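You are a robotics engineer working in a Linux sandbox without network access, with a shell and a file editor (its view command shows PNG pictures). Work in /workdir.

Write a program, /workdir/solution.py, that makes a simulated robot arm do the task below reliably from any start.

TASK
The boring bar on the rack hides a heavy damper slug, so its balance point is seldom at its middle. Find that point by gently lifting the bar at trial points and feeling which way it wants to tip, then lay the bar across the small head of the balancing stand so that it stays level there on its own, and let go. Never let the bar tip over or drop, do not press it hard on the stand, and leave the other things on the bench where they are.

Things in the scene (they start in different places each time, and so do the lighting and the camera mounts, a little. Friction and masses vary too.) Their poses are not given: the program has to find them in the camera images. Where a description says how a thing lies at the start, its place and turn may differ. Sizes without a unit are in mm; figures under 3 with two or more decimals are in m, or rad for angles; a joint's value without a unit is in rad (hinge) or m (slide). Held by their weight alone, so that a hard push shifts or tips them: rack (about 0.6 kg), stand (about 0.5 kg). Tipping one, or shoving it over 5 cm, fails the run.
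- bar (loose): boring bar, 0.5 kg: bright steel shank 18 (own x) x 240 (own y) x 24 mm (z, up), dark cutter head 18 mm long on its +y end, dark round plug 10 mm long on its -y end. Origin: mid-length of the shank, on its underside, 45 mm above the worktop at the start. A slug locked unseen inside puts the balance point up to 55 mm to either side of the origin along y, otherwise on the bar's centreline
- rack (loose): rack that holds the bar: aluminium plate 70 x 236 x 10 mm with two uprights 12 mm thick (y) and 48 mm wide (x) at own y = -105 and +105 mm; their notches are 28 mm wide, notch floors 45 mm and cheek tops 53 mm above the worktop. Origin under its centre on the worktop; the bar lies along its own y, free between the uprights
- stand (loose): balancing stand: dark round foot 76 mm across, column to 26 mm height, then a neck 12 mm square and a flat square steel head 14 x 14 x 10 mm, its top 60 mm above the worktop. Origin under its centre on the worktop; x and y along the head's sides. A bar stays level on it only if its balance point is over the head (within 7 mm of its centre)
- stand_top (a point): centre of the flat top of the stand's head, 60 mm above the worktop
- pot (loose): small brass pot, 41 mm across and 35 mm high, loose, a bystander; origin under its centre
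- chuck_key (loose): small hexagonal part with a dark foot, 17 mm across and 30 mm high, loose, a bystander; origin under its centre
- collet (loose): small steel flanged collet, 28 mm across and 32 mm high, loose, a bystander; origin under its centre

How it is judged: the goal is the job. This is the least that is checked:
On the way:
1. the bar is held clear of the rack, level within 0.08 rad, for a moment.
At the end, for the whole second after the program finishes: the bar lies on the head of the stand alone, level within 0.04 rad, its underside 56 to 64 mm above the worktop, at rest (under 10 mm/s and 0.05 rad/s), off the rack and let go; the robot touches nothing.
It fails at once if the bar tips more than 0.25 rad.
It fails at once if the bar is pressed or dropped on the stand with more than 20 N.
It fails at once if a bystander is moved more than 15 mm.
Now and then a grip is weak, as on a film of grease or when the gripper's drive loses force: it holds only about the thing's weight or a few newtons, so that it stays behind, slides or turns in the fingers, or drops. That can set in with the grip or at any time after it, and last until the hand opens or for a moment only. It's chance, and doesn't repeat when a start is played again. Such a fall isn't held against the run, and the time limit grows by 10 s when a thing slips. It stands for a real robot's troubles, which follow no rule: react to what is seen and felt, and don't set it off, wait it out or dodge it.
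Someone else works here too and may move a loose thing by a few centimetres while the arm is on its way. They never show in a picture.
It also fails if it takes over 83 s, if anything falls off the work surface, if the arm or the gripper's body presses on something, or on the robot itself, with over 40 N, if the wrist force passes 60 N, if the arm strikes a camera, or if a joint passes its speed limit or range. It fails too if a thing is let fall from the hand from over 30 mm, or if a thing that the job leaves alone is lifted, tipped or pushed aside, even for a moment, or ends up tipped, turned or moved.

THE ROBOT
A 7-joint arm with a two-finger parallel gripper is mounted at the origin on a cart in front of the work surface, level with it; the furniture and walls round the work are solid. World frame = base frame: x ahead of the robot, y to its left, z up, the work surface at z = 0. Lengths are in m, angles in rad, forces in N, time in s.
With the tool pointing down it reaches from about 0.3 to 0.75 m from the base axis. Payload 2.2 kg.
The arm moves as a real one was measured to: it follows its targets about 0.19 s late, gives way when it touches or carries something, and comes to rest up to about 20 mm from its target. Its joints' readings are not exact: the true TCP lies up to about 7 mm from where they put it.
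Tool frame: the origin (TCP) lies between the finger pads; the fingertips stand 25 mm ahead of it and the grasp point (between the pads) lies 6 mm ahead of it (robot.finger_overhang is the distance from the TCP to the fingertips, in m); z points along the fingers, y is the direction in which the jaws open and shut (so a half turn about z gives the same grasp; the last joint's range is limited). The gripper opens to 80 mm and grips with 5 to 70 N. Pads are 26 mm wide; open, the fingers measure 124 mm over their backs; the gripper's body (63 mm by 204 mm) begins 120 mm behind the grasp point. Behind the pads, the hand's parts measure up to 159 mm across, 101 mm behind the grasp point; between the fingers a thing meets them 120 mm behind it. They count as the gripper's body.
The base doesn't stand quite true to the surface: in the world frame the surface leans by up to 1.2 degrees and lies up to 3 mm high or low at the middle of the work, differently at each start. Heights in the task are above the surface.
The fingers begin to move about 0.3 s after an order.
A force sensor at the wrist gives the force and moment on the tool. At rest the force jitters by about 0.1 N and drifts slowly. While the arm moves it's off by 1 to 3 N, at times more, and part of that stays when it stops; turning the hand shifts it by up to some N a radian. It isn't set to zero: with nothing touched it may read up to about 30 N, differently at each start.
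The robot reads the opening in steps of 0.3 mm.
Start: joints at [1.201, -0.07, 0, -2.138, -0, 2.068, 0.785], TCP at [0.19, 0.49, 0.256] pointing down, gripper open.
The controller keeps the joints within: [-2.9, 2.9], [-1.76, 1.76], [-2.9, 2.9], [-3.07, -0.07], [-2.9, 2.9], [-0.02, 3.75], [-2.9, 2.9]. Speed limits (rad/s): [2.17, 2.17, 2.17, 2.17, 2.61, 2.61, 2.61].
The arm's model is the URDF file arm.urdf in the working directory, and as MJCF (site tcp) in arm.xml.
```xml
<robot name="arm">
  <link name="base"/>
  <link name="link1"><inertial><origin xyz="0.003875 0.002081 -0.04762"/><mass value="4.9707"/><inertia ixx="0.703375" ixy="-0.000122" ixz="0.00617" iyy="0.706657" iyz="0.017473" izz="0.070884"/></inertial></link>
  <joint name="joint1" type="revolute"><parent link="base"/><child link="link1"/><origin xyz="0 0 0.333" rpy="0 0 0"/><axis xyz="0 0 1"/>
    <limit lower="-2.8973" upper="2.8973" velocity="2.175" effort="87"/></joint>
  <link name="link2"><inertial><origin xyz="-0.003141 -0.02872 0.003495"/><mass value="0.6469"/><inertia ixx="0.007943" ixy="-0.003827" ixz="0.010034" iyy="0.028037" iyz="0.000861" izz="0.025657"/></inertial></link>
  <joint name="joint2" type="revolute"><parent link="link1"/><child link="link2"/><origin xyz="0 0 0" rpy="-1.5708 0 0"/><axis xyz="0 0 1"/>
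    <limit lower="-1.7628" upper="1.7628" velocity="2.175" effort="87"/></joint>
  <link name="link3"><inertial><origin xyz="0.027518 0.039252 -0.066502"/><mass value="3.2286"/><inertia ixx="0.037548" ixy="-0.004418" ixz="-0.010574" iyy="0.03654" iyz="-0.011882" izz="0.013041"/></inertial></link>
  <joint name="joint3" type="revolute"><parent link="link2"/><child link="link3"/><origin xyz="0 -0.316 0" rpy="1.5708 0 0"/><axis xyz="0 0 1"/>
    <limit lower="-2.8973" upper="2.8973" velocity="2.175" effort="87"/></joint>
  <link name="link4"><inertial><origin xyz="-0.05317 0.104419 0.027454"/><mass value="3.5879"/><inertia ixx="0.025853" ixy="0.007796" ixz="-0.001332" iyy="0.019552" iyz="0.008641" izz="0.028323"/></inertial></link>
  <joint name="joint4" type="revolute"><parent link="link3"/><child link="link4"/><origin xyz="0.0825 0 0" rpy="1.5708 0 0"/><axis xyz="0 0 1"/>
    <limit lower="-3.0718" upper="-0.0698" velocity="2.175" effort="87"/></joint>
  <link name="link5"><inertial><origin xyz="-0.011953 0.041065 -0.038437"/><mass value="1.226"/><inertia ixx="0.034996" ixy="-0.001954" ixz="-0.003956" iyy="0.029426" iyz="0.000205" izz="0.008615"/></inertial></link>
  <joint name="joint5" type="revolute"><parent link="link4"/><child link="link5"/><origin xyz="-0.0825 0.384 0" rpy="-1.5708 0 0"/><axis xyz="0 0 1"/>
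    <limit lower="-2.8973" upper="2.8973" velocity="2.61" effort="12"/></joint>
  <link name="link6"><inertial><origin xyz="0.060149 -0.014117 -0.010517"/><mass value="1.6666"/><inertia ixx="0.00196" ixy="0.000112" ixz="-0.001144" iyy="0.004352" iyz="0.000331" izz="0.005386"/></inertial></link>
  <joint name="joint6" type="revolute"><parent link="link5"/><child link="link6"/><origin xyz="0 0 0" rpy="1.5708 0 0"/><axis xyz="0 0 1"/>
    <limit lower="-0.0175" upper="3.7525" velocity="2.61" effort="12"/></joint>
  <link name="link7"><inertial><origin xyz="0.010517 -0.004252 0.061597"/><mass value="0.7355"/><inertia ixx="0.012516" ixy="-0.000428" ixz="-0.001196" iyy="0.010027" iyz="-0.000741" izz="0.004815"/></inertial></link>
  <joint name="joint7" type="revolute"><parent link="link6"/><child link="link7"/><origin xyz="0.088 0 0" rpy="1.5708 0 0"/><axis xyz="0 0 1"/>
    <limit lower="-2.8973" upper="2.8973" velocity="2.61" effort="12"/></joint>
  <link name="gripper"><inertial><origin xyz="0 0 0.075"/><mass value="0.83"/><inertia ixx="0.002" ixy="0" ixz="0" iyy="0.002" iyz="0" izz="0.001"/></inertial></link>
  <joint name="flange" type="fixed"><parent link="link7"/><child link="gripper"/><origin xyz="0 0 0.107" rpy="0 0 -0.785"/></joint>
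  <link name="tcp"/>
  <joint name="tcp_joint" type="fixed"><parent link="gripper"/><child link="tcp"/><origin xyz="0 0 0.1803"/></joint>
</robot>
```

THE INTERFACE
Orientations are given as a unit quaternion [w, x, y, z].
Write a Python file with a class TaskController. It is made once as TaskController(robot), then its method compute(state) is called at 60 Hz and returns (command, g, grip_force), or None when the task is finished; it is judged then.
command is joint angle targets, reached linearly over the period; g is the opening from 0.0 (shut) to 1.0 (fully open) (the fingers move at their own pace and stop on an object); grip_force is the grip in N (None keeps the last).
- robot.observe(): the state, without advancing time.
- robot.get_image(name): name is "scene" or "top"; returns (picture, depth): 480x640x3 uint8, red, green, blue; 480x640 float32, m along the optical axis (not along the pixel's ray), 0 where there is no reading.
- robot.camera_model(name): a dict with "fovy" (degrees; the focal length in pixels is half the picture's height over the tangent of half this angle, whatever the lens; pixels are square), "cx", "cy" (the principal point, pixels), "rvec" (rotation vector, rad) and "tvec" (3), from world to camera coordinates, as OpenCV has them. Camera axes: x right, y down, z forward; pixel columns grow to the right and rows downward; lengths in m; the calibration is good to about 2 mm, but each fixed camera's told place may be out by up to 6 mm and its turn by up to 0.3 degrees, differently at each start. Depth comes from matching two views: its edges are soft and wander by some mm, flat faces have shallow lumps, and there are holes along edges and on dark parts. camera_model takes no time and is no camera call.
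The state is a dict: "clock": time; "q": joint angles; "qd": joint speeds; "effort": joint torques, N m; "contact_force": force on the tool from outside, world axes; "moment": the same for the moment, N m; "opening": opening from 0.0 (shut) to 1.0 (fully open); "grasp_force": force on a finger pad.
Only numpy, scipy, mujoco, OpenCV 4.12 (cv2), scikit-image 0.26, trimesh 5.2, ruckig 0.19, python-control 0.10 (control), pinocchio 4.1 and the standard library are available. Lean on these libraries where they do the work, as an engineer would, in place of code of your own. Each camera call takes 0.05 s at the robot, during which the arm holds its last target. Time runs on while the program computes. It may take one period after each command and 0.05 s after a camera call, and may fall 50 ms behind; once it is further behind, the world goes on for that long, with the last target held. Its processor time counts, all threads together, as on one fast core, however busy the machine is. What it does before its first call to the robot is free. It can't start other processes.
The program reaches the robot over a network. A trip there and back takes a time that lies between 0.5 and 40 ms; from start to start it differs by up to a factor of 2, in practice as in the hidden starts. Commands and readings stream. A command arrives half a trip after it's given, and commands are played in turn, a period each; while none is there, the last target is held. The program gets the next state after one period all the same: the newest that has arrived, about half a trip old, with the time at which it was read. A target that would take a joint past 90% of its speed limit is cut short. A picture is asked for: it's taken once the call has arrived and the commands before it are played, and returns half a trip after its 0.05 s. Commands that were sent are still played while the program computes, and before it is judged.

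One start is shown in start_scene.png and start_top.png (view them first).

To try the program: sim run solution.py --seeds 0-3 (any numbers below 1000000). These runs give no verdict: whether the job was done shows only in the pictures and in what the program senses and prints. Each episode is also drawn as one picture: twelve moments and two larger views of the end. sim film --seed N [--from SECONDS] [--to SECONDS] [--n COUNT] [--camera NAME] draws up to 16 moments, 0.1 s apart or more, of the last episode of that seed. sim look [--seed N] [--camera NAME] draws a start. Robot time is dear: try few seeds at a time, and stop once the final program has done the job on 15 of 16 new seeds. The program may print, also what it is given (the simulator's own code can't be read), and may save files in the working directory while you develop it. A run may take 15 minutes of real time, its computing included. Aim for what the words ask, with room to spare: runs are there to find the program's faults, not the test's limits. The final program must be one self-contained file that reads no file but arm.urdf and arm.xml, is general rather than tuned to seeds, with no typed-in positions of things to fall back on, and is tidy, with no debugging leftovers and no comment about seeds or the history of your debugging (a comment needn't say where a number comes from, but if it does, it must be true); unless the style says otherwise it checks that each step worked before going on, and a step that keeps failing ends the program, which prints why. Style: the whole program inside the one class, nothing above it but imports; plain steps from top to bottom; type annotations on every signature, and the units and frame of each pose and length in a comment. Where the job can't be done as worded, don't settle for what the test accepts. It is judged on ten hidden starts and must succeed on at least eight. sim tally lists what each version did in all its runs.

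View /workdir/start_scene.png

View /workdir/start_top.png

```bash
cd /workdir; ls -la; cat arm.xml; sim --help; sim run --help; nproc
```

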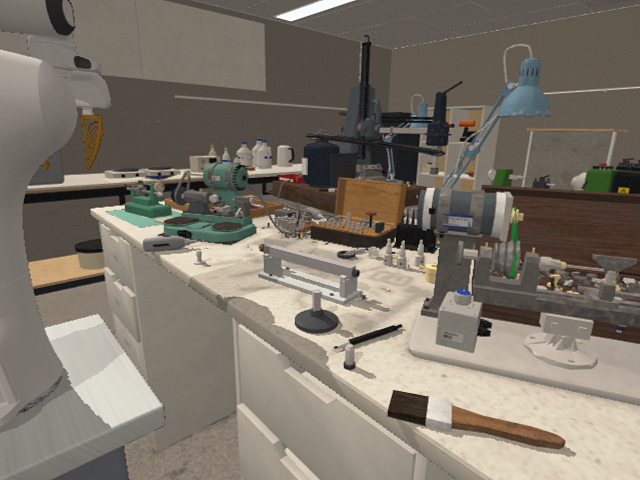

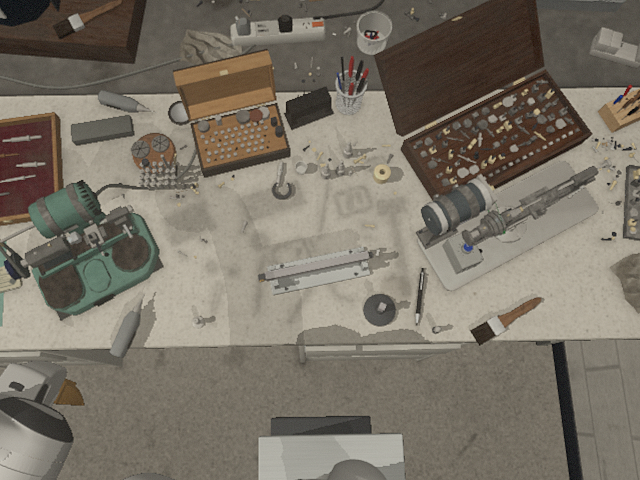

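```text
total 984
drwxr-xr-x  3 agent agent   4096 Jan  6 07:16 .
drwxr-xr-x 23 root  root    4096 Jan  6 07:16 ..
-rw-r--r--  1 agent agent   3568 Jan  1  1970 arm.urdf
-rw-r--r--  1 agent agent   2540 Jan  1  1970 arm.xml
drwxr-xr-x  2 agent agent   4096 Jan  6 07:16 pics
-rw-r--r--  1 agent agent 466528 Jan  1  1970 start_scene.png
-rw-r--r--  1 agent agent 518519 Jan  1  1970 start_top.png
<mujoco model="arm">
  <compiler angle="radian" eulerseq="XYZ"/>
  <worldbody>
    <body name="link1" pos="0 0 0.333" euler="0 0 0">
      <joint name="joint1" axis="0 0 1" range="-2.8973 2.8973" armature="0.0796"/>
      <inertial pos="0.003875 0.002081 -0.04762" mass="4.9707" fullinertia="0.703375 0.706657 0.070884 -0.000122 0.00617 0.017473"/>
      <body name="link2" pos="0 0 0" euler="-1.5708 0 0">
        <joint name="joint2" axis="0 0 1" range="-1.7628 1.7628" armature="0.0638"/>
        <inertial pos="-0.003141 -0.02872 0.003495" mass="0.6469" fullinertia="0.007943 0.028037 0.025657 -0.003827 0.010034 0.000861"/>
        <body name="link3" pos="0 -0.316 0" euler="1.5708 0 0">
          <joint name="joint3" axis="0 0 1" range="-2.8973 2.8973" armature="0.0486"/>
          <inertial pos="0.027518 0.039252 -0.066502" mass="3.2286" fullinertia="0.037548 0.03654 0.013041 -0.004418 -0.010574 -0.011882"/>
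          <body name="link4" pos="0.0825 0 0" euler="1.5708 0 0">
            <joint name="joint4" axis="0 0 1" range="-3.0718 -0.0698" armature="0.003"/>
            <inertial pos="-0.05317 0.104419 0.027454" mass="3.5879" fullinertia="0.025853 0.019552 0.028323 0.007796 -0.001332 0.008641"/>
            <body name="link5" pos="-0.0825 0.384 0" euler="-1.5708 0 0">
              <joint name="joint5" axis="0 0 1" range="-2.8973 2.8973" armature="0.0366"/>
              <inertial pos="-0.011953 0.041065 -0.038437" mass="1.226" fullinertia="0.034996 0.029426 0.008615 -0.001954 -0.003956 0.000205"/>
              <body name="link6" pos="0 0 0" euler="1.5708 0 0">
                <joint name="joint6" axis="0 0 1" range="-0.0175 3.7525" armature="0.018"/>
                <inertial pos="0.060149 -0.014117 -0.010517" mass="1.6666" fullinertia="0.00196 0.004352 0.005386 0.000112 -0.001144 0.000331"/>
                <body name="link7" pos="0.088 0 0" euler="1.5708 0 0">
                  <joint name="joint7" axis="0 0 1" range="-2.8973 2.8973" armature="0.0182"/>
                  <inertial pos="0.010517 -0.004252 0.061597" mass="0.7355" fullinertia="0.012516 0.010027 0.004815 -0.000428 -0.001196 -0.000741"/>
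                  <body name="gripper" pos="0 0 0.107" euler="0 0 -0.785">
                    <inertial pos="0 0 0.075" mass="0.83" diaginertia="0.002 0.002 0.001"/>
                    <site name="tcp" pos="0 0 0.1803"/>
                  </body>
                </body>
              </body>
            </body>
          </body>
        </body>
      </body>
    </body>
  </worldbody>
</mujoco>usage: sim [-h] {run,look,film,tally} ...

positional arguments:
  {run,look,film,tally}

options:
  -h, --help            show this help message and exit
usage: sim run [-h] [--seeds SEEDS] [--film] program

positional arguments:
  program

options:
  -h, --help     show this help message and exit
  --seeds SEEDS
  --film
4
```

```bash
cd /workdir; mkdir -p dev; cat > dev/grab.py <<'E'
import numpy as np, pickle, time, os
class TaskController:
    def __init__(self, robot):
        self.r=robot
        d={'s':robot.observe()}
        for n in ('top','scene'):
            d[n]=[robot.get_image(n) for _ in range(3)]
            d[n+'_m']=robot.camera_model(n)
        print(d['s'],d['top_m'],d['scene_m'],robot.finger_overhang,[a for a in dir(robot) if a[0]!='_'])
        k=0
        while os.path.exists(f'/workdir/dev/g{k}.pkl'):k+=1
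        pickle.dump(d,open(f'/workdir/dev/g_{int(abs(d["top_m"]["tvec"][0])*1e7)}.pkl','wb'))
        print('saved',int(abs(d["top_m"]["tvec"][0])*1e7))
    def compute(self,s): return None
E
time sim run dev/grab.py --seeds 0-7; ls dev pics; sim look --help; sim film --help
```

```text
seed 0: ran (1.81 s)
  peaks (forces smoothed over 0.04 s; joint_speed as a share of its limit): {'wrist_N': 0.03, 'joint_speed': 0.0}
  printed:
    {'clock': 0.0, 'q': array([ 1.20098167e+00, -6.62566801e-02,  3.53211989e-05, -2.13793899e+00,
           -1.41363874e-07,  2.06794270e+00,  7.85034855e-01]), 'qd': array([-0.00071267, -0.00056886, -0.00049877, -0.00010683,  0.00023903,
            0.00080773,  0.00013626]), 'effort': array([-1.25157787e-01, -2.87460105e+01, -1.86778608e-01,  2.29289449e+01,
            5.57180616e-01,  2.46996008e+00, -3.82709550e-03]), 'contact_force': array([  3.8699813 ,   7.33189907, -12.27415564]), 'moment': array([ 0.17790319, -0.2339757 , -0.08517942]), 'grasp_force': 0.0, 'opening': 1.0017391304347827} {'fovy': 45.652788510534045, 'cx': 307.160219972816, 'cy': 243.1904216095836, 'rvec': array([ 2.05814404, -2.09374606,  0.27016178]), 'tvec': array([0.06705179, 0.58091332, 1.22742341])} {'fovy': 64.59009240028406, 'cx': 323.13094604979244, 'cy': 239.28574523754327, 'rvec': array([ 1.75308258, -0.69715464,  0.46612805]), 'tvec': array([-0.39694399,  0.19322494,  0.5176557 ])} 0.025 ['Unreachable', 'camera_model', 'finger_overhang', 'get_image', 'observe']
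    saved 670517
seed 1: ran (1.79 s)
  peaks (forces smoothed over 0.04 s; joint_speed as a share of its limit): {'wrist_N': 0.07, 'joint_speed': 0.0}
  printed:
    {'clock': 0.0, 'q': array([ 1.20100391e+00, -6.61891644e-02,  3.99097415e-06, -2.13794607e+00,
            6.02058664e-06,  2.06800454e+00,  7.84990652e-01]), 'qd': array([-0.00070927, -0.00030265,  0.00049671,  0.00027265,  0.00028854,
            0.00048548,  0.0004417 ]), 'effort': array([-4.43175225e-01, -2.82905238e+01, -5.16830771e-01,  2.30554954e+01,
            5.59010237e-01,  2.51106119e+00, -3.63987823e-03]), 'contact_force': array([ 1.0624994 , -7.06543604, -3.16710009]), 'moment': array([-0.07659687,  0.02023255, -0.08411201]), 'grasp_force': 0.0, 'opening': 1.0017391304347827} {'fovy': 45.652788510534045, 'cx': 307.160219972816, 'cy': 243.1904216095836, 'rvec': array([ 2.02178492, -2.1812389 ,  0.24166601]), 'tvec': array([0.0830183 , 0.54752896, 1.24386434])} {'fovy': 64.59009240028406, 'cx': 323.13094604979244, 'cy': 239.28574523754327, 'rvec': array([ 1.78356626, -0.69327533,  0.48322958]), 'tvec': array([-0.40677408,  0.19724748,  0.49383324])} 0.025 ['Unreachable', 'camera_model', 'finger_overhang', 'get_image', 'observe']
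    saved 830183
seed 2: ran (1.84 s)
  peaks (forces smoothed over 0.04 s; joint_speed as a share of its limit): {'wrist_N': 0.04, 'joint_speed': 0.0}
  printed:
    {'clock': 0.0, 'q': array([ 1.20103392e+00, -6.62455010e-02,  1.84316325e-05, -2.13794472e+00,
           -1.79756011e-05,  2.06802100e+00,  7.85005470e-01]), 'qd': array([ 4.36151127e-04, -4.01453646e-04,  5.88590163e-04, -3.88568117e-04,
            5.43180937e-04,  2.20764206e-05,  1.72505766e-04]), 'effort': array([-4.75896181e-02, -2.88478341e+01, -1.09760012e-01,  2.28996256e+01,
            5.58671833e-01,  2.46091990e+00, -8.07023431e-03]), 'contact_force': array([ -0.29029801,  -2.63011336, -10.55350046]), 'moment': array([ 0.09481009,  0.14663237, -0.04021415]), 'grasp_force': 0.0, 'opening': 1.0017391304347827} {'fovy': 45.652788510534045, 'cx': 307.160219972816, 'cy': 243.1904216095836, 'rvec': array([ 2.02974017, -2.11496695,  0.25593586]), 'tvec': array([0.06817761, 0.56343923, 1.25239507])} {'fovy': 64.59009240028406, 'cx': 323.13094604979244, 'cy': 239.28574523754327, 'rvec': array([ 1.77401436, -0.67637624,  0.49585283]), 'tvec': array([-0.40434559,  0.17490803,  0.5205821 ])} 0.025 ['Unreachable', 'camera_model', 'finger_overhang', 'get_image', 'observe']
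    saved 681776
seed 3: ran (1.84 s)
  peaks (forces smoothed over 0.04 s; joint_speed as a share of its limit): {'wrist_N': 0.08, 'joint_speed': 0.0}
  printed:
    {'clock': 0.0, 'q': array([ 1.20101248e+00, -6.62429462e-02, -8.03691767e-06, -2.13794351e+00,
            3.61595335e-05,  2.06799103e+00,  7.85012580e-01]), 'qd': array([ 0.00028495,  0.00040007,  0.00039222, -0.00031035,  0.00026365,
           -0.00140345, -0.00023322]), 'effort': array([ 4.65320115e-01, -2.88003126e+01,  4.28113407e-01,  2.29055559e+01,
            5.70851288e-01,  2.46579458e+00, -4.62507602e-03]), 'contact_force': array([3.48371899, 0.04295063, 0.43658756]), 'moment': array([ 0.0016719 , -0.0493992 , -0.02748591]), 'grasp_force': 0.0, 'opening': 1.0017391304347827} {'fovy': 45.652788510534045, 'cx': 307.160219972816, 'cy': 243.1904216095836, 'rvec': array([ 2.07418195, -2.07683849,  0.27514718]), 'tvec': array([0.04619329, 0.56190353, 1.2397087 ])} {'fovy': 64.59009240028406, 'cx': 323.13094604979244, 'cy': 239.28574523754327, 'rvec': array([ 1.78083127, -0.62073682,  0.51714173]), 'tvec': array([-0.39829653,  0.16683323,  0.51068878])} 0.025 ['Unreachable', 'camera_model', 'finger_overhang', 'get_image', 'observe']
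    saved 461932
seed 4: ran (1.84 s)
  peaks (forces smoothed over 0.04 s; joint_speed as a share of its limit): {'wrist_N': 0.04, 'joint_speed': 0.0}
  printed:
    {'clock': 0.0, 'q': array([ 1.20100915e+00, -6.61864802e-02,  1.19695813e-05, -2.13790954e+00,
            1.07827960e-05,  2.06799161e+00,  7.84964210e-01]), 'qd': array([-2.51691965e-04, -2.55582010e-04, -6.89237576e-04, -4.04282408e-04,
           -4.85560688e-05, -6.05060506e-04,  1.81778665e-04]), 'effort': array([-2.91866569e-01, -2.82854828e+01, -3.63588330e-01,  2.30566913e+01,
            5.58467246e-01,  2.51596061e+00, -9.11259706e-03]), 'contact_force': array([-8.734787  , -0.78237398, -2.61235888]), 'moment': array([ 0.01321078,  0.2664625 , -0.09318434]), 'grasp_force': 0.0, 'opening': 1.0017391304347827} {'fovy': 45.652788510534045, 'cx': 307.160219972816, 'cy': 243.1904216095836, 'rvec': array([ 2.00567849, -2.16615402,  0.27651236]), 'tvec': array([0.08101536, 0.58090602, 1.22590001])} {'fovy': 64.59009240028406, 'cx': 323.13094604979244, 'cy': 239.28574523754327, 'rvec': array([ 1.81870512, -0.70028019,  0.48790728]), 'tvec': array([-0.404508  ,  0.19821129,  0.50590293])} 0.025 ['Unreachable', 'camera_model', 'finger_overhang', 'get_image', 'observe']
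    saved 810153
seed 5: ran (1.83 s)
  peaks (forces smoothed over 0.04 s; joint_speed as a share of its limit): {'wrist_N': 0.02, 'joint_speed': 0.0}
  printed:
    {'clock': 0.0, 'q': array([ 1.20101411e+00, -6.62740131e-02,  6.30170740e-06, -2.13798356e+00,
            1.51365671e-05,  2.06796211e+00,  7.84957364e-01]), 'qd': array([-3.86857217e-04, -4.74506494e-04,  1.76495901e-04,  2.32877208e-06,
            2.34437057e-04, -1.13740552e-03, -3.13015811e-04]), 'effort': array([-1.78364415e-01, -2.88943332e+01, -2.46614071e-01,  2.28813040e+01,
            5.52436229e-01,  2.45627147e+00, -1.90504836e-03]), 'contact_force': array([ 1.63359744, -8.60770416, -1.6990445 ]), 'moment': array([-0.50617948, -0.16637144,  0.36783894]), 'grasp_force': 0.0, 'opening': 1.0017391304347827} {'fovy': 45.652788510534045, 'cx': 307.160219972816, 'cy': 243.1904216095836, 'rvec': array([ 2.01859461, -2.11849224,  0.26773822]), 'tvec': array([0.06859548, 0.56952081, 1.24768433])} {'fovy': 64.59009240028406, 'cx': 323.13094604979244, 'cy': 239.28574523754327, 'rvec': array([ 1.72761925, -0.69534851,  0.49805195]), 'tvec': array([-0.39690533,  0.20452192,  0.47934643])} 0.025 ['Unreachable', 'camera_model', 'finger_overhang', 'get_image', 'observe']
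    saved 685954
seed 6: ran (1.76 s)
  peaks (forces smoothed over 0.04 s; joint_speed as a share of its limit): {'wrist_N': 0.05, 'joint_speed': 0.0}
  printed:
    {'clock': 0.0, 'q': array([ 1.20097974e+00, -6.62298960e-02,  5.57812927e-06, -2.13794236e+00,
           -2.53678047e-05,  2.06801629e+00,  7.84995938e-01]), 'qd': array([-1.11034332e-04, -3.32069849e-05, -5.53943123e-04,  1.24979710e-05,
           -8.95126194e-05, -1.03648670e-04,  1.02052471e-04]), 'effort': array([-4.19349343e-01, -2.84243906e+01, -4.98656517e-01,  2.30156891e+01,
            5.51133273e-01,  2.50029619e+00, -6.19975759e-03]), 'contact_force': array([-3.78338827,  9.79063325,  1.08109491]), 'moment': array([0.25968882, 0.09425511, 0.05604686]), 'grasp_force': 0.0, 'opening': 1.0017391304347827} {'fovy': 45.652788510534045, 'cx': 307.160219972816, 'cy': 243.1904216095836, 'rvec': array([ 2.13232219, -2.05241405,  0.25353864]), 'tvec': array([0.01497311, 0.56218066, 1.26723029])} {'fovy': 64.59009240028406, 'cx': 323.13094604979244, 'cy': 239.28574523754327, 'rvec': array([ 1.77869016, -0.70706721,  0.46882949]), 'tvec': array([-0.39699944,  0.22505219,  0.49549699])} 0.025 ['Unreachable', 'camera_model', 'finger_overhang', 'get_image', 'observe']
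    saved 149731
seed 7: ran (1.77 s)
  peaks (forces smoothed over 0.04 s; joint_speed as a share of its limit): {'wrist_N': 0.04, 'joint_speed': 0.0}
  printed:
    {'clock': 0.0, 'q': array([ 1.20098802e+00, -6.62549161e-02,  8.47830979e-07, -2.13799239e+00,
            1.10202359e-05,  2.06796909e+00,  7.84994832e-01]), 'qd': array([ 1.08196390e-04, -1.61476833e-05,  4.95951905e-04, -1.89717054e-04,
            3.11595027e-04,  7.51874347e-04, -3.54153185e-04]), 'effort': array([ 9.38186146e-02, -2.89606342e+01,  2.74768360e-02,  2.28713571e+01,
            5.58132858e-01,  2.44625594e+00, -3.81855947e-03]), 'contact_force': array([ 2.06429054, -6.86978728,  0.7480685 ]), 'moment': array([-0.15230061, -0.04118647,  0.01412442]), 'grasp_force': 0.0, 'opening': 1.0017391304347827} {'fovy': 45.652788510534045, 'cx': 307.160219972816, 'cy': 243.1904216095836, 'rvec': array([ 1.91937883, -2.2295197 ,  0.26822214]), 'tvec': array([0.10594005, 0.55089017, 1.22256977])} {'fovy': 64.59009240028406, 'cx': 323.13094604979244, 'cy': 239.28574523754327, 'rvec': array([ 1.71418573, -0.69936707,  0.51656948]), 'tvec': array([-0.40152537,  0.19484127,  0.4992101 ])} 0.025 ['Unreachable', 'camera_model', 'finger_overhang', 'get_image', 'observe']
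    saved 1059400
8 run
dev:
g_1059400.pkl
g_149731.pkl
g_461932.pkl
g_670517.pkl
g_681776.pkl
g_685954.pkl
g_810153.pkl
g_830183.pkl
grab.py

pics:
usage: sim look [-h] [--seed SEED] [--camera CAMERA]

options:
  -h, --help       show this help message and exit
  --seed SEED
  --camera CAMERA
usage: sim film [-h] [--seed SEED] [--from START] [--to STOP] [--n N]
                [--camera CAMERA]

options:
  -h, --help       show this help message and exit
  --seed SEED
  --from START
  --to STOP
  --n N
  --camera CAMERA

real	0m16.445s
user	0m0.028s
sys	0m0.004s
```

```bash
cd /workdir/dev; i=0; for k in 670517 830183 681776 461932 810153 685954 149731 1059400; do mv g_$k.pkl g$i.pkl; i=$((i+1)); done
cat > v.py <<'E'
import numpy as np,pickle,cv2
def cloud(dep,m):
    f=240/np.tan(np.radians(m['fovy'])/2)
    v,u=np.mgrid[:480,:640]
    R=cv2.Rodrigues(np.array(m['rvec']))[0]
    P=np.stack([(u-m['cx'])/f*dep,(v-m['cy'])/f*dep,dep],-1)
    return (P-m['tvec'])@R
if __name__=='__main__':
    rows=[];rows2=[]
    for i in range(8):
        d=pickle.load(open(f'g{i}.pkl','rb'))
        im,dep=d['top'][0]
        P=cloud(dep,d['top_m'])
        if i==0:
            for n in('top','scene'):
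                m=d[n+'_m'];print(-cv2.Rodrigues(m['rvec'])[0].T@m['tvec'])
        h=cv2.applyColorMap(np.clip((P[...,2]+.02)/.11*255,0,255).astype(np.uint8),cv2.COLORMAP_TURBO);h[dep==0]=0
        c=lambda a:cv2.resize(a[140:370,150:490],None,fx=2,fy=2,interpolation=cv2.INTER_NEAREST)
        rows.append(np.hstack([c(im[...,::-1]),c(h)]))
        im,dep=d['scene'][0]
        P=cloud(dep,d['scene_m'])
        h=cv2.applyColorMap(np.clip((P[...,2]+.02)/.11*255,0,255).astype(np.uint8),cv2.COLORMAP_TURBO);h[dep==0]=0
        c=lambda a:cv2.resize(a[190:400,150:490],None,fx=2,fy=2,interpolation=cv2.INTER_NEAREST)
        rows2.append(np.hstack([c(im[...,::-1]),c(h)]))
    cv2.imwrite('a.png',np.vstack(rows[:4]));cv2.imwrite('b.png',np.vstack(rows[4:]));cv2.imwrite('c.png',np.vstack(rows2[:4]))
E
python v.py
```

View /workdir/dev/a.png

View /workdir/dev/b.png

View /workdir/dev/c.png

```text
[0.23846696 0.05037979 1.33757985]
[ 0.01249815 -0.60166517  0.31734942]
```

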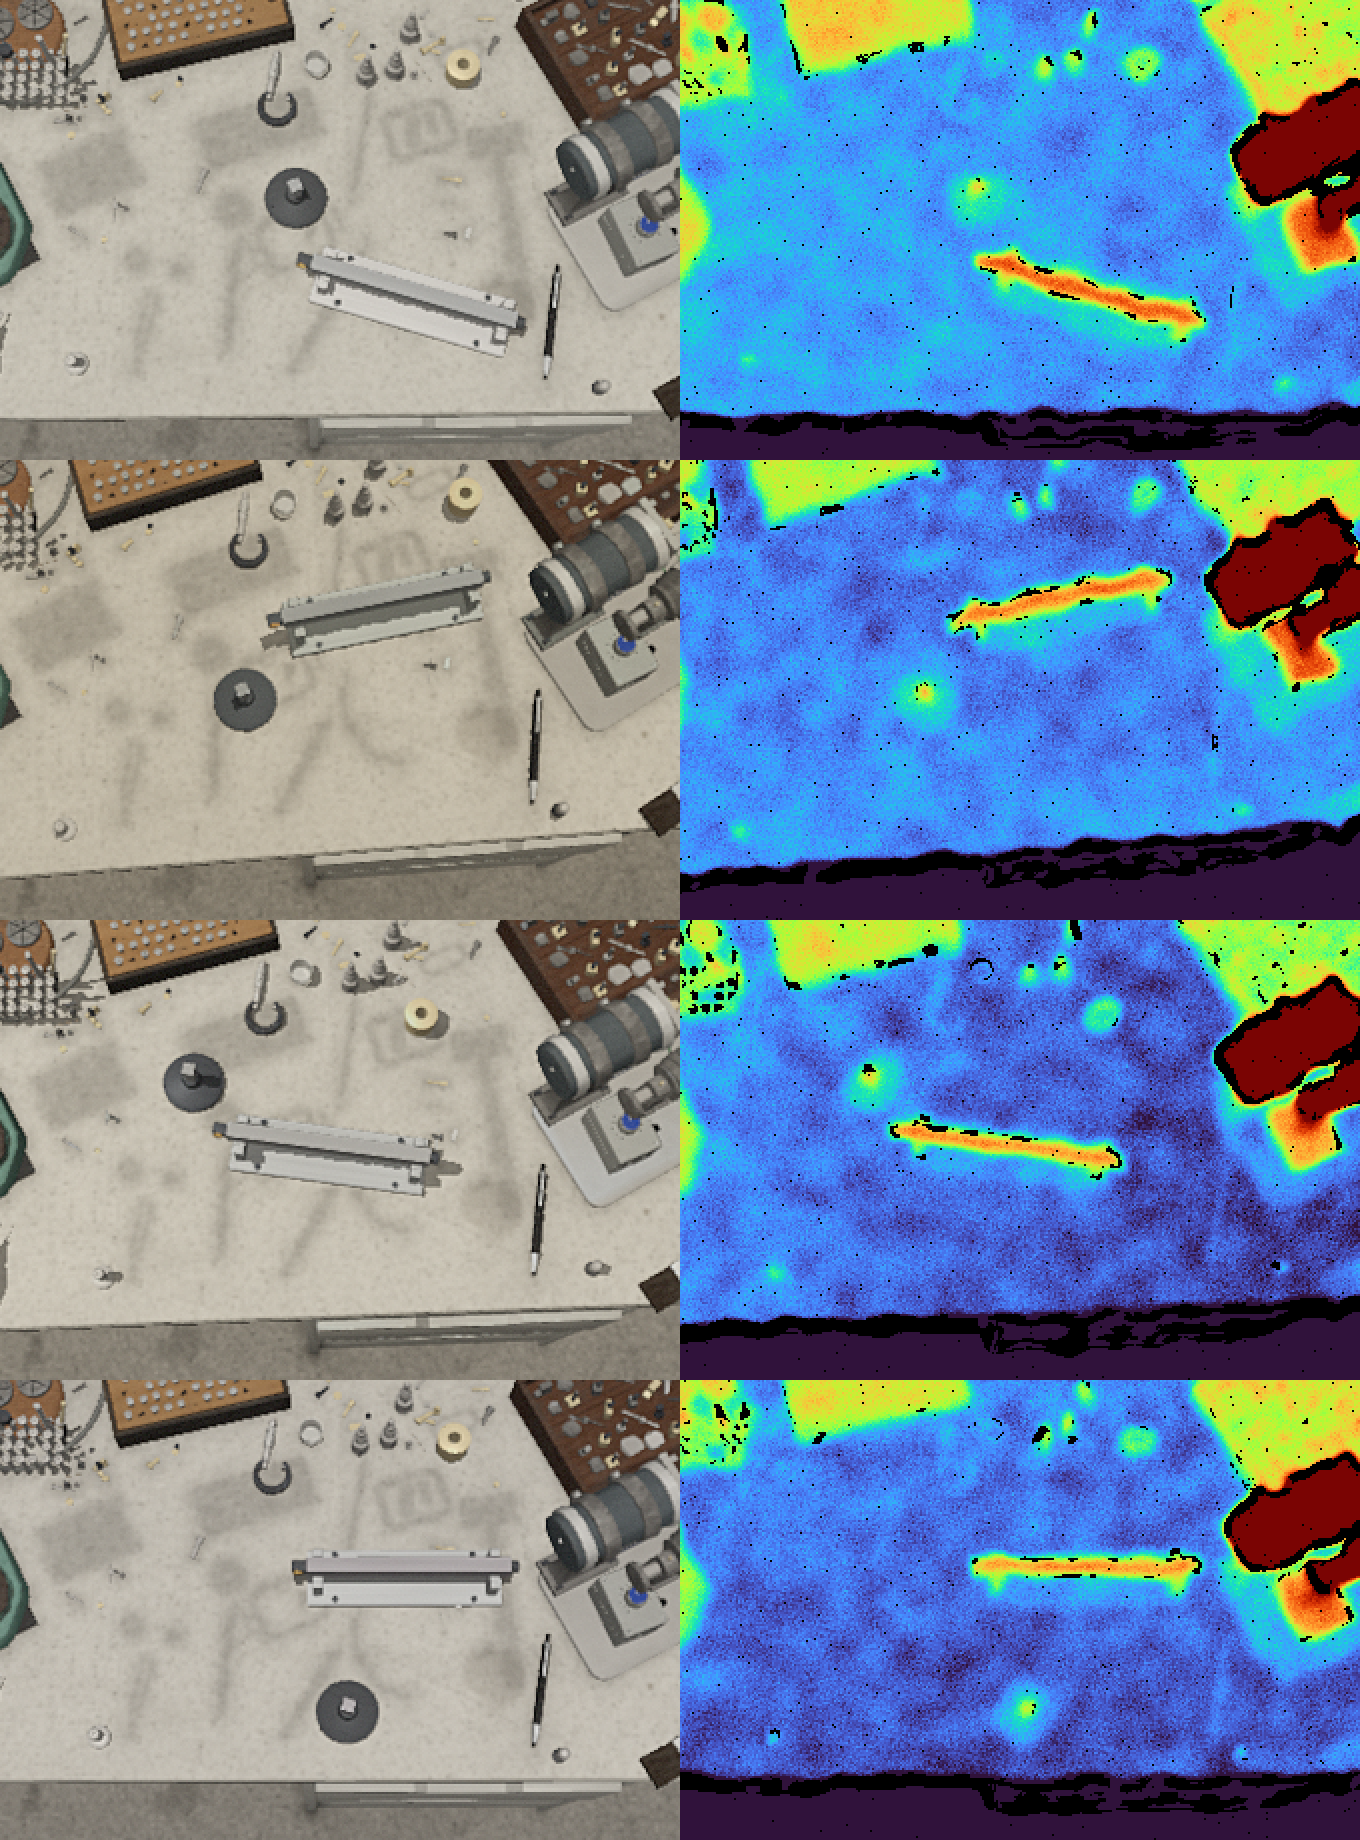

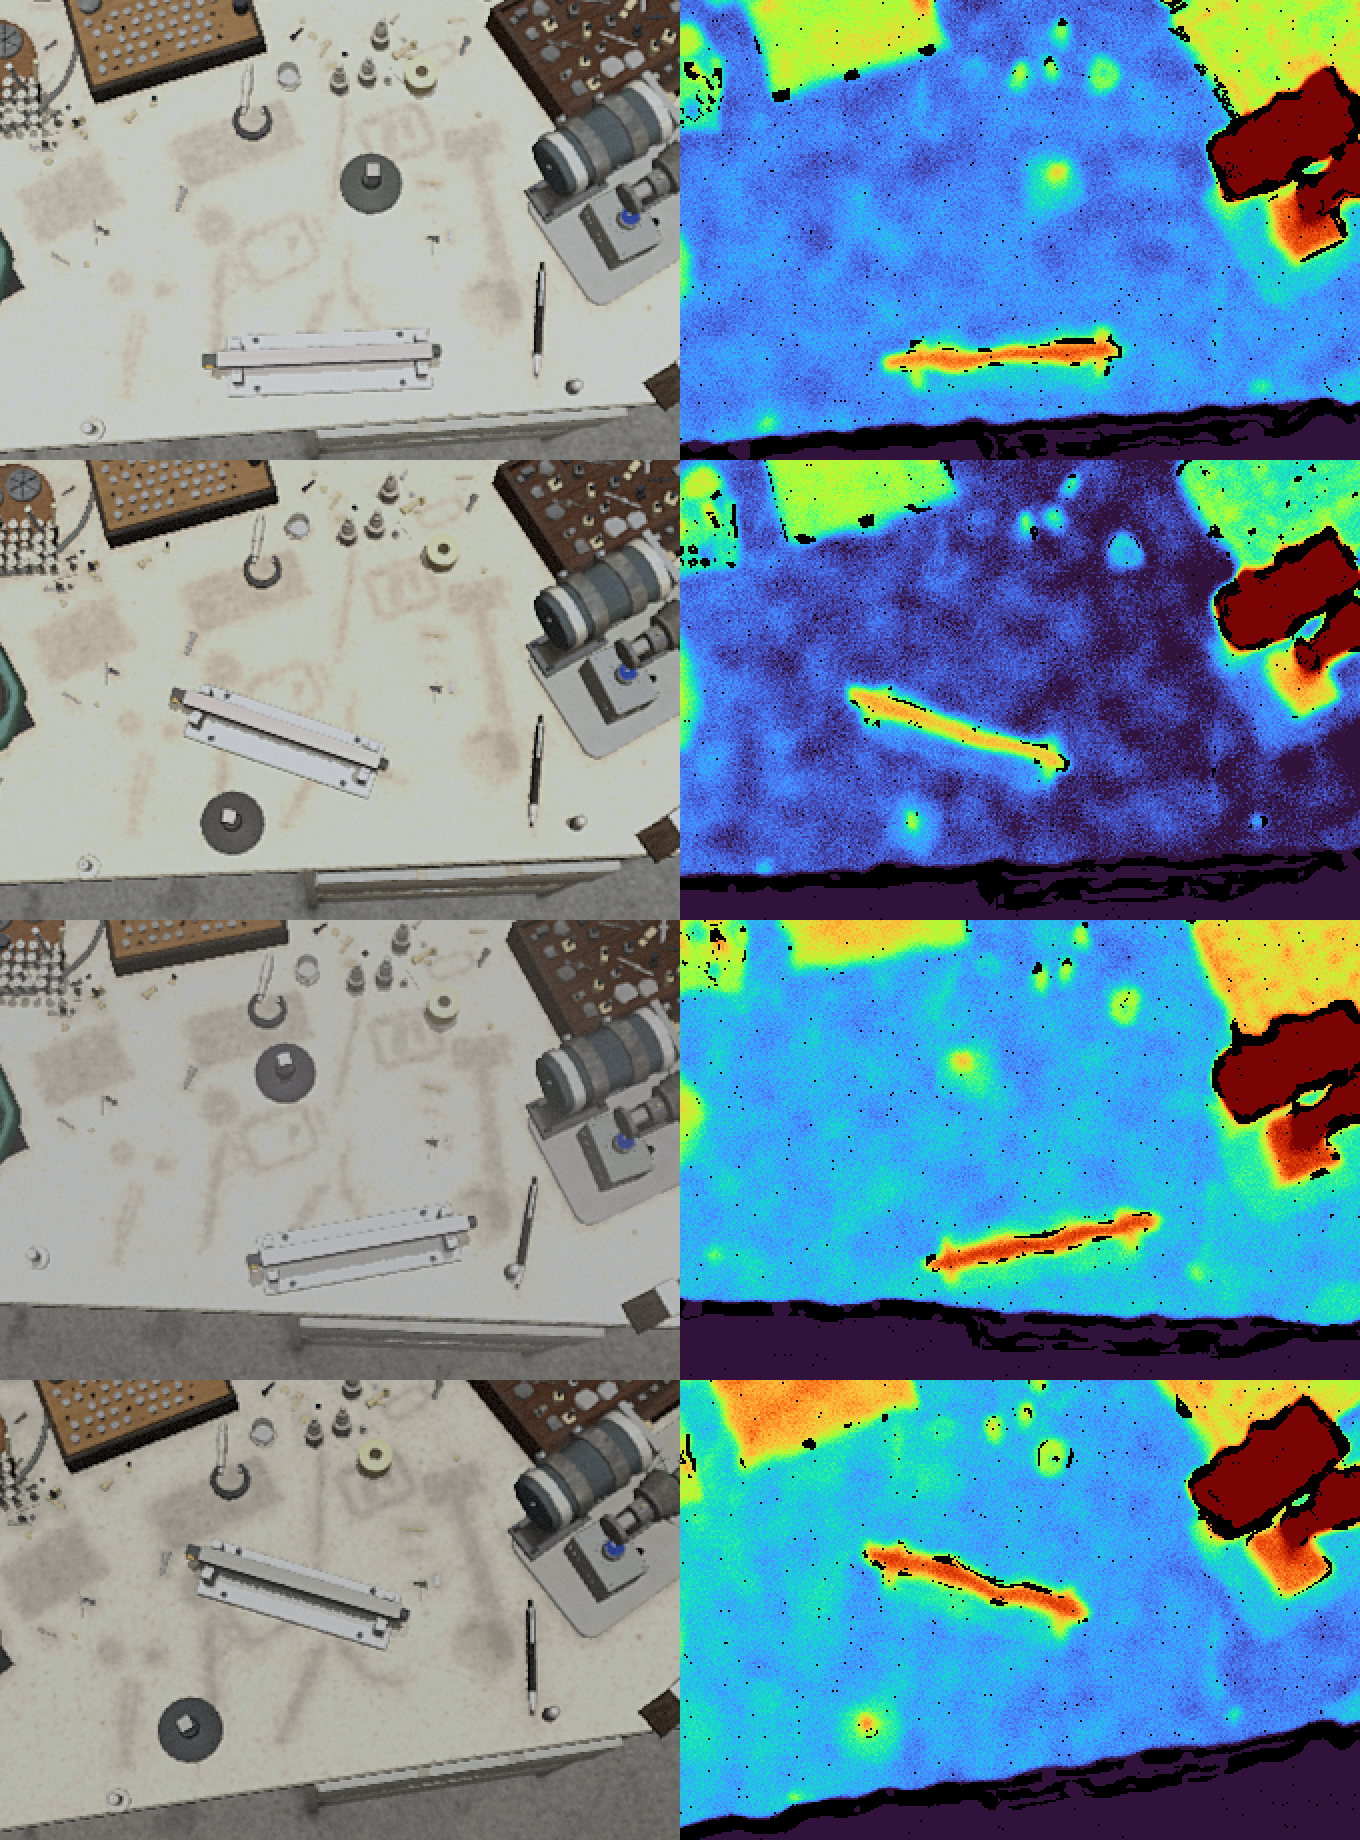

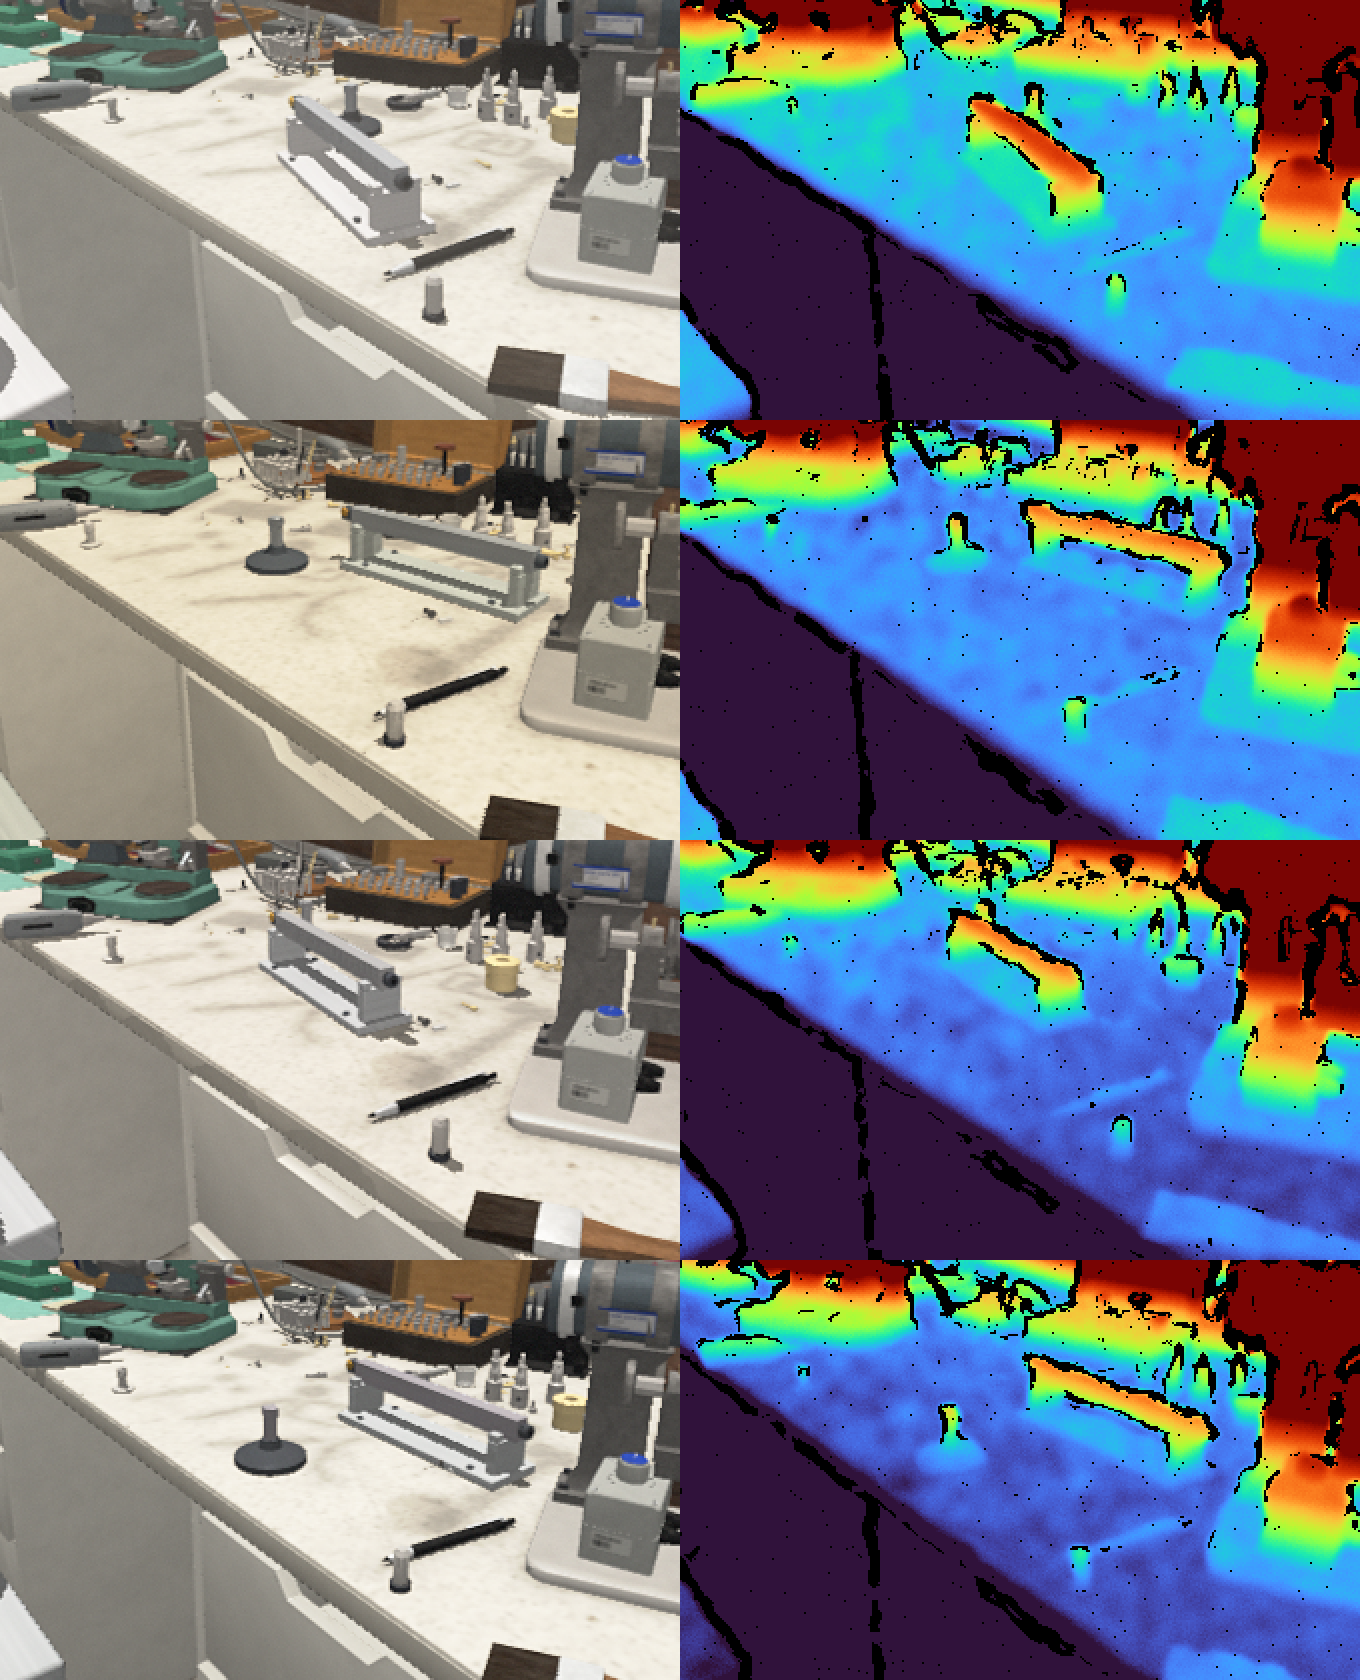

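```bash
cd /workdir/dev; cat > v2.py <<'E'
from v import *
for i in range(8):
    d=pickle.load(open(f'g{i}.pkl','rb'))
    for n in('top','scene'):
      for k in (0,1):
        im,dep=d[n][k];P=cloud(dep,d[n+'_m'])
        Q=P[(dep>0)&(P[...,0]>.4)&(P[...,0]<.75)&(abs(P[...,1])<.3)&(abs(P[...,2])<.04)]
        A=np.c_[Q[:,:2]-[.55,0],np.ones(len(Q))];w=abs(Q[:,2]-np.median(Q[:,2]))<.01
        for _ in range(6):
            c=np.linalg.lstsq(A[w],Q[w,2],rcond=None)[0];r=Q[:,2]-A@c;w=abs(r)<2.2*r[w].std()
        print(i,n,np.round(np.degrees(c[:2]),2),round(c[2]*1e3,1),round(r[w].std()*1e3,1),end=' | ')
    print(np.std((d['top'][0][1]-d['top'][1][1])[200:300,200:250].clip(-.02,.02)))
d=pickle.load(open('g3.pkl','rb'));e=pickle.load(open('g4.pkl','rb'))
z=lambda a:cv2.resize(a[...,::-1],None,fx=8,fy=8,interpolation=cv2.INTER_CUBIC)
cv2.imwrite('a.png',np.vstack([z(d['top'][0][0][215:325,280:430]),z(d['scene'][0][0][225:305,260:410])]))
E
python v2.py
```

View /workdir/dev/a.png

```text
0 top [-0.26  0.43] 2.2 3.3 | 0 top [-0.24  0.48] 2.0 3.4 | 0 scene [-0.41  0.92] 6.0 2.0 | 0 scene [-0.3   0.94] 5.9 1.8 | 0.004869104
1 top [-0.84  0.13] -1.6 3.5 | 1 top [-0.77  0.01] -1.7 3.4 | 1 scene [-0.52  0.15] -0.2 1.6 | 1 scene [-0.67  0.19] -0.3 1.8 | 0.0049100653
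2 top [0.35 0.85] -7.4 3.5 | 2 top [0.38 0.74] -7.2 3.6 | 2 scene [0.32 0.97] -3.9 1.6 | 2 scene [0.29 0.97] -4.1 1.7 | 0.0053665093
3 top [1.03 0.05] -6.7 3.4 | 3 top [1.04 0.08] -6.7 3.5 | 3 scene [1.34 0.18] -6.6 1.9 | 3 scene [1.42 0.01] -6.2 1.8 | 0.0051274947
4 top [-0.61 -0.22] -0.4 3.4 | 4 top [-0.75 -0.28] -0.2 3.5 | 4 scene [-0.89 -0.23] 3.8 1.6 | 4 scene [-0.65 -0.36] 3.5 1.5 | 0.0051024766
5 top [-0.42  0.92] -13.3 3.6 | 5 top [-0.36  0.89] -13.4 3.4 | 5 scene [0.02 0.91] -2.4 1.6 | 5 scene [-0.15  0.96] -2.3 1.6 | 0.005557496
6 top [-0.52 -0.15] 6.5 3.4 | 6 top [-0.71 -0.15] 6.9 3.5 | 6 scene [-0.75  0.08] 5.2 1.6 | 6 scene [-0.81  0.16] 5.2 1.6 | 0.004806691
7 top [0.7  0.89] 4.5 3.3 | 7 top [0.85 0.99] 4.9 3.4 | 7 scene [0.9  0.97] -1.6 1.5 | 7 scene [0.64 0.94] -1.9 1.3 | 0.005090901
```

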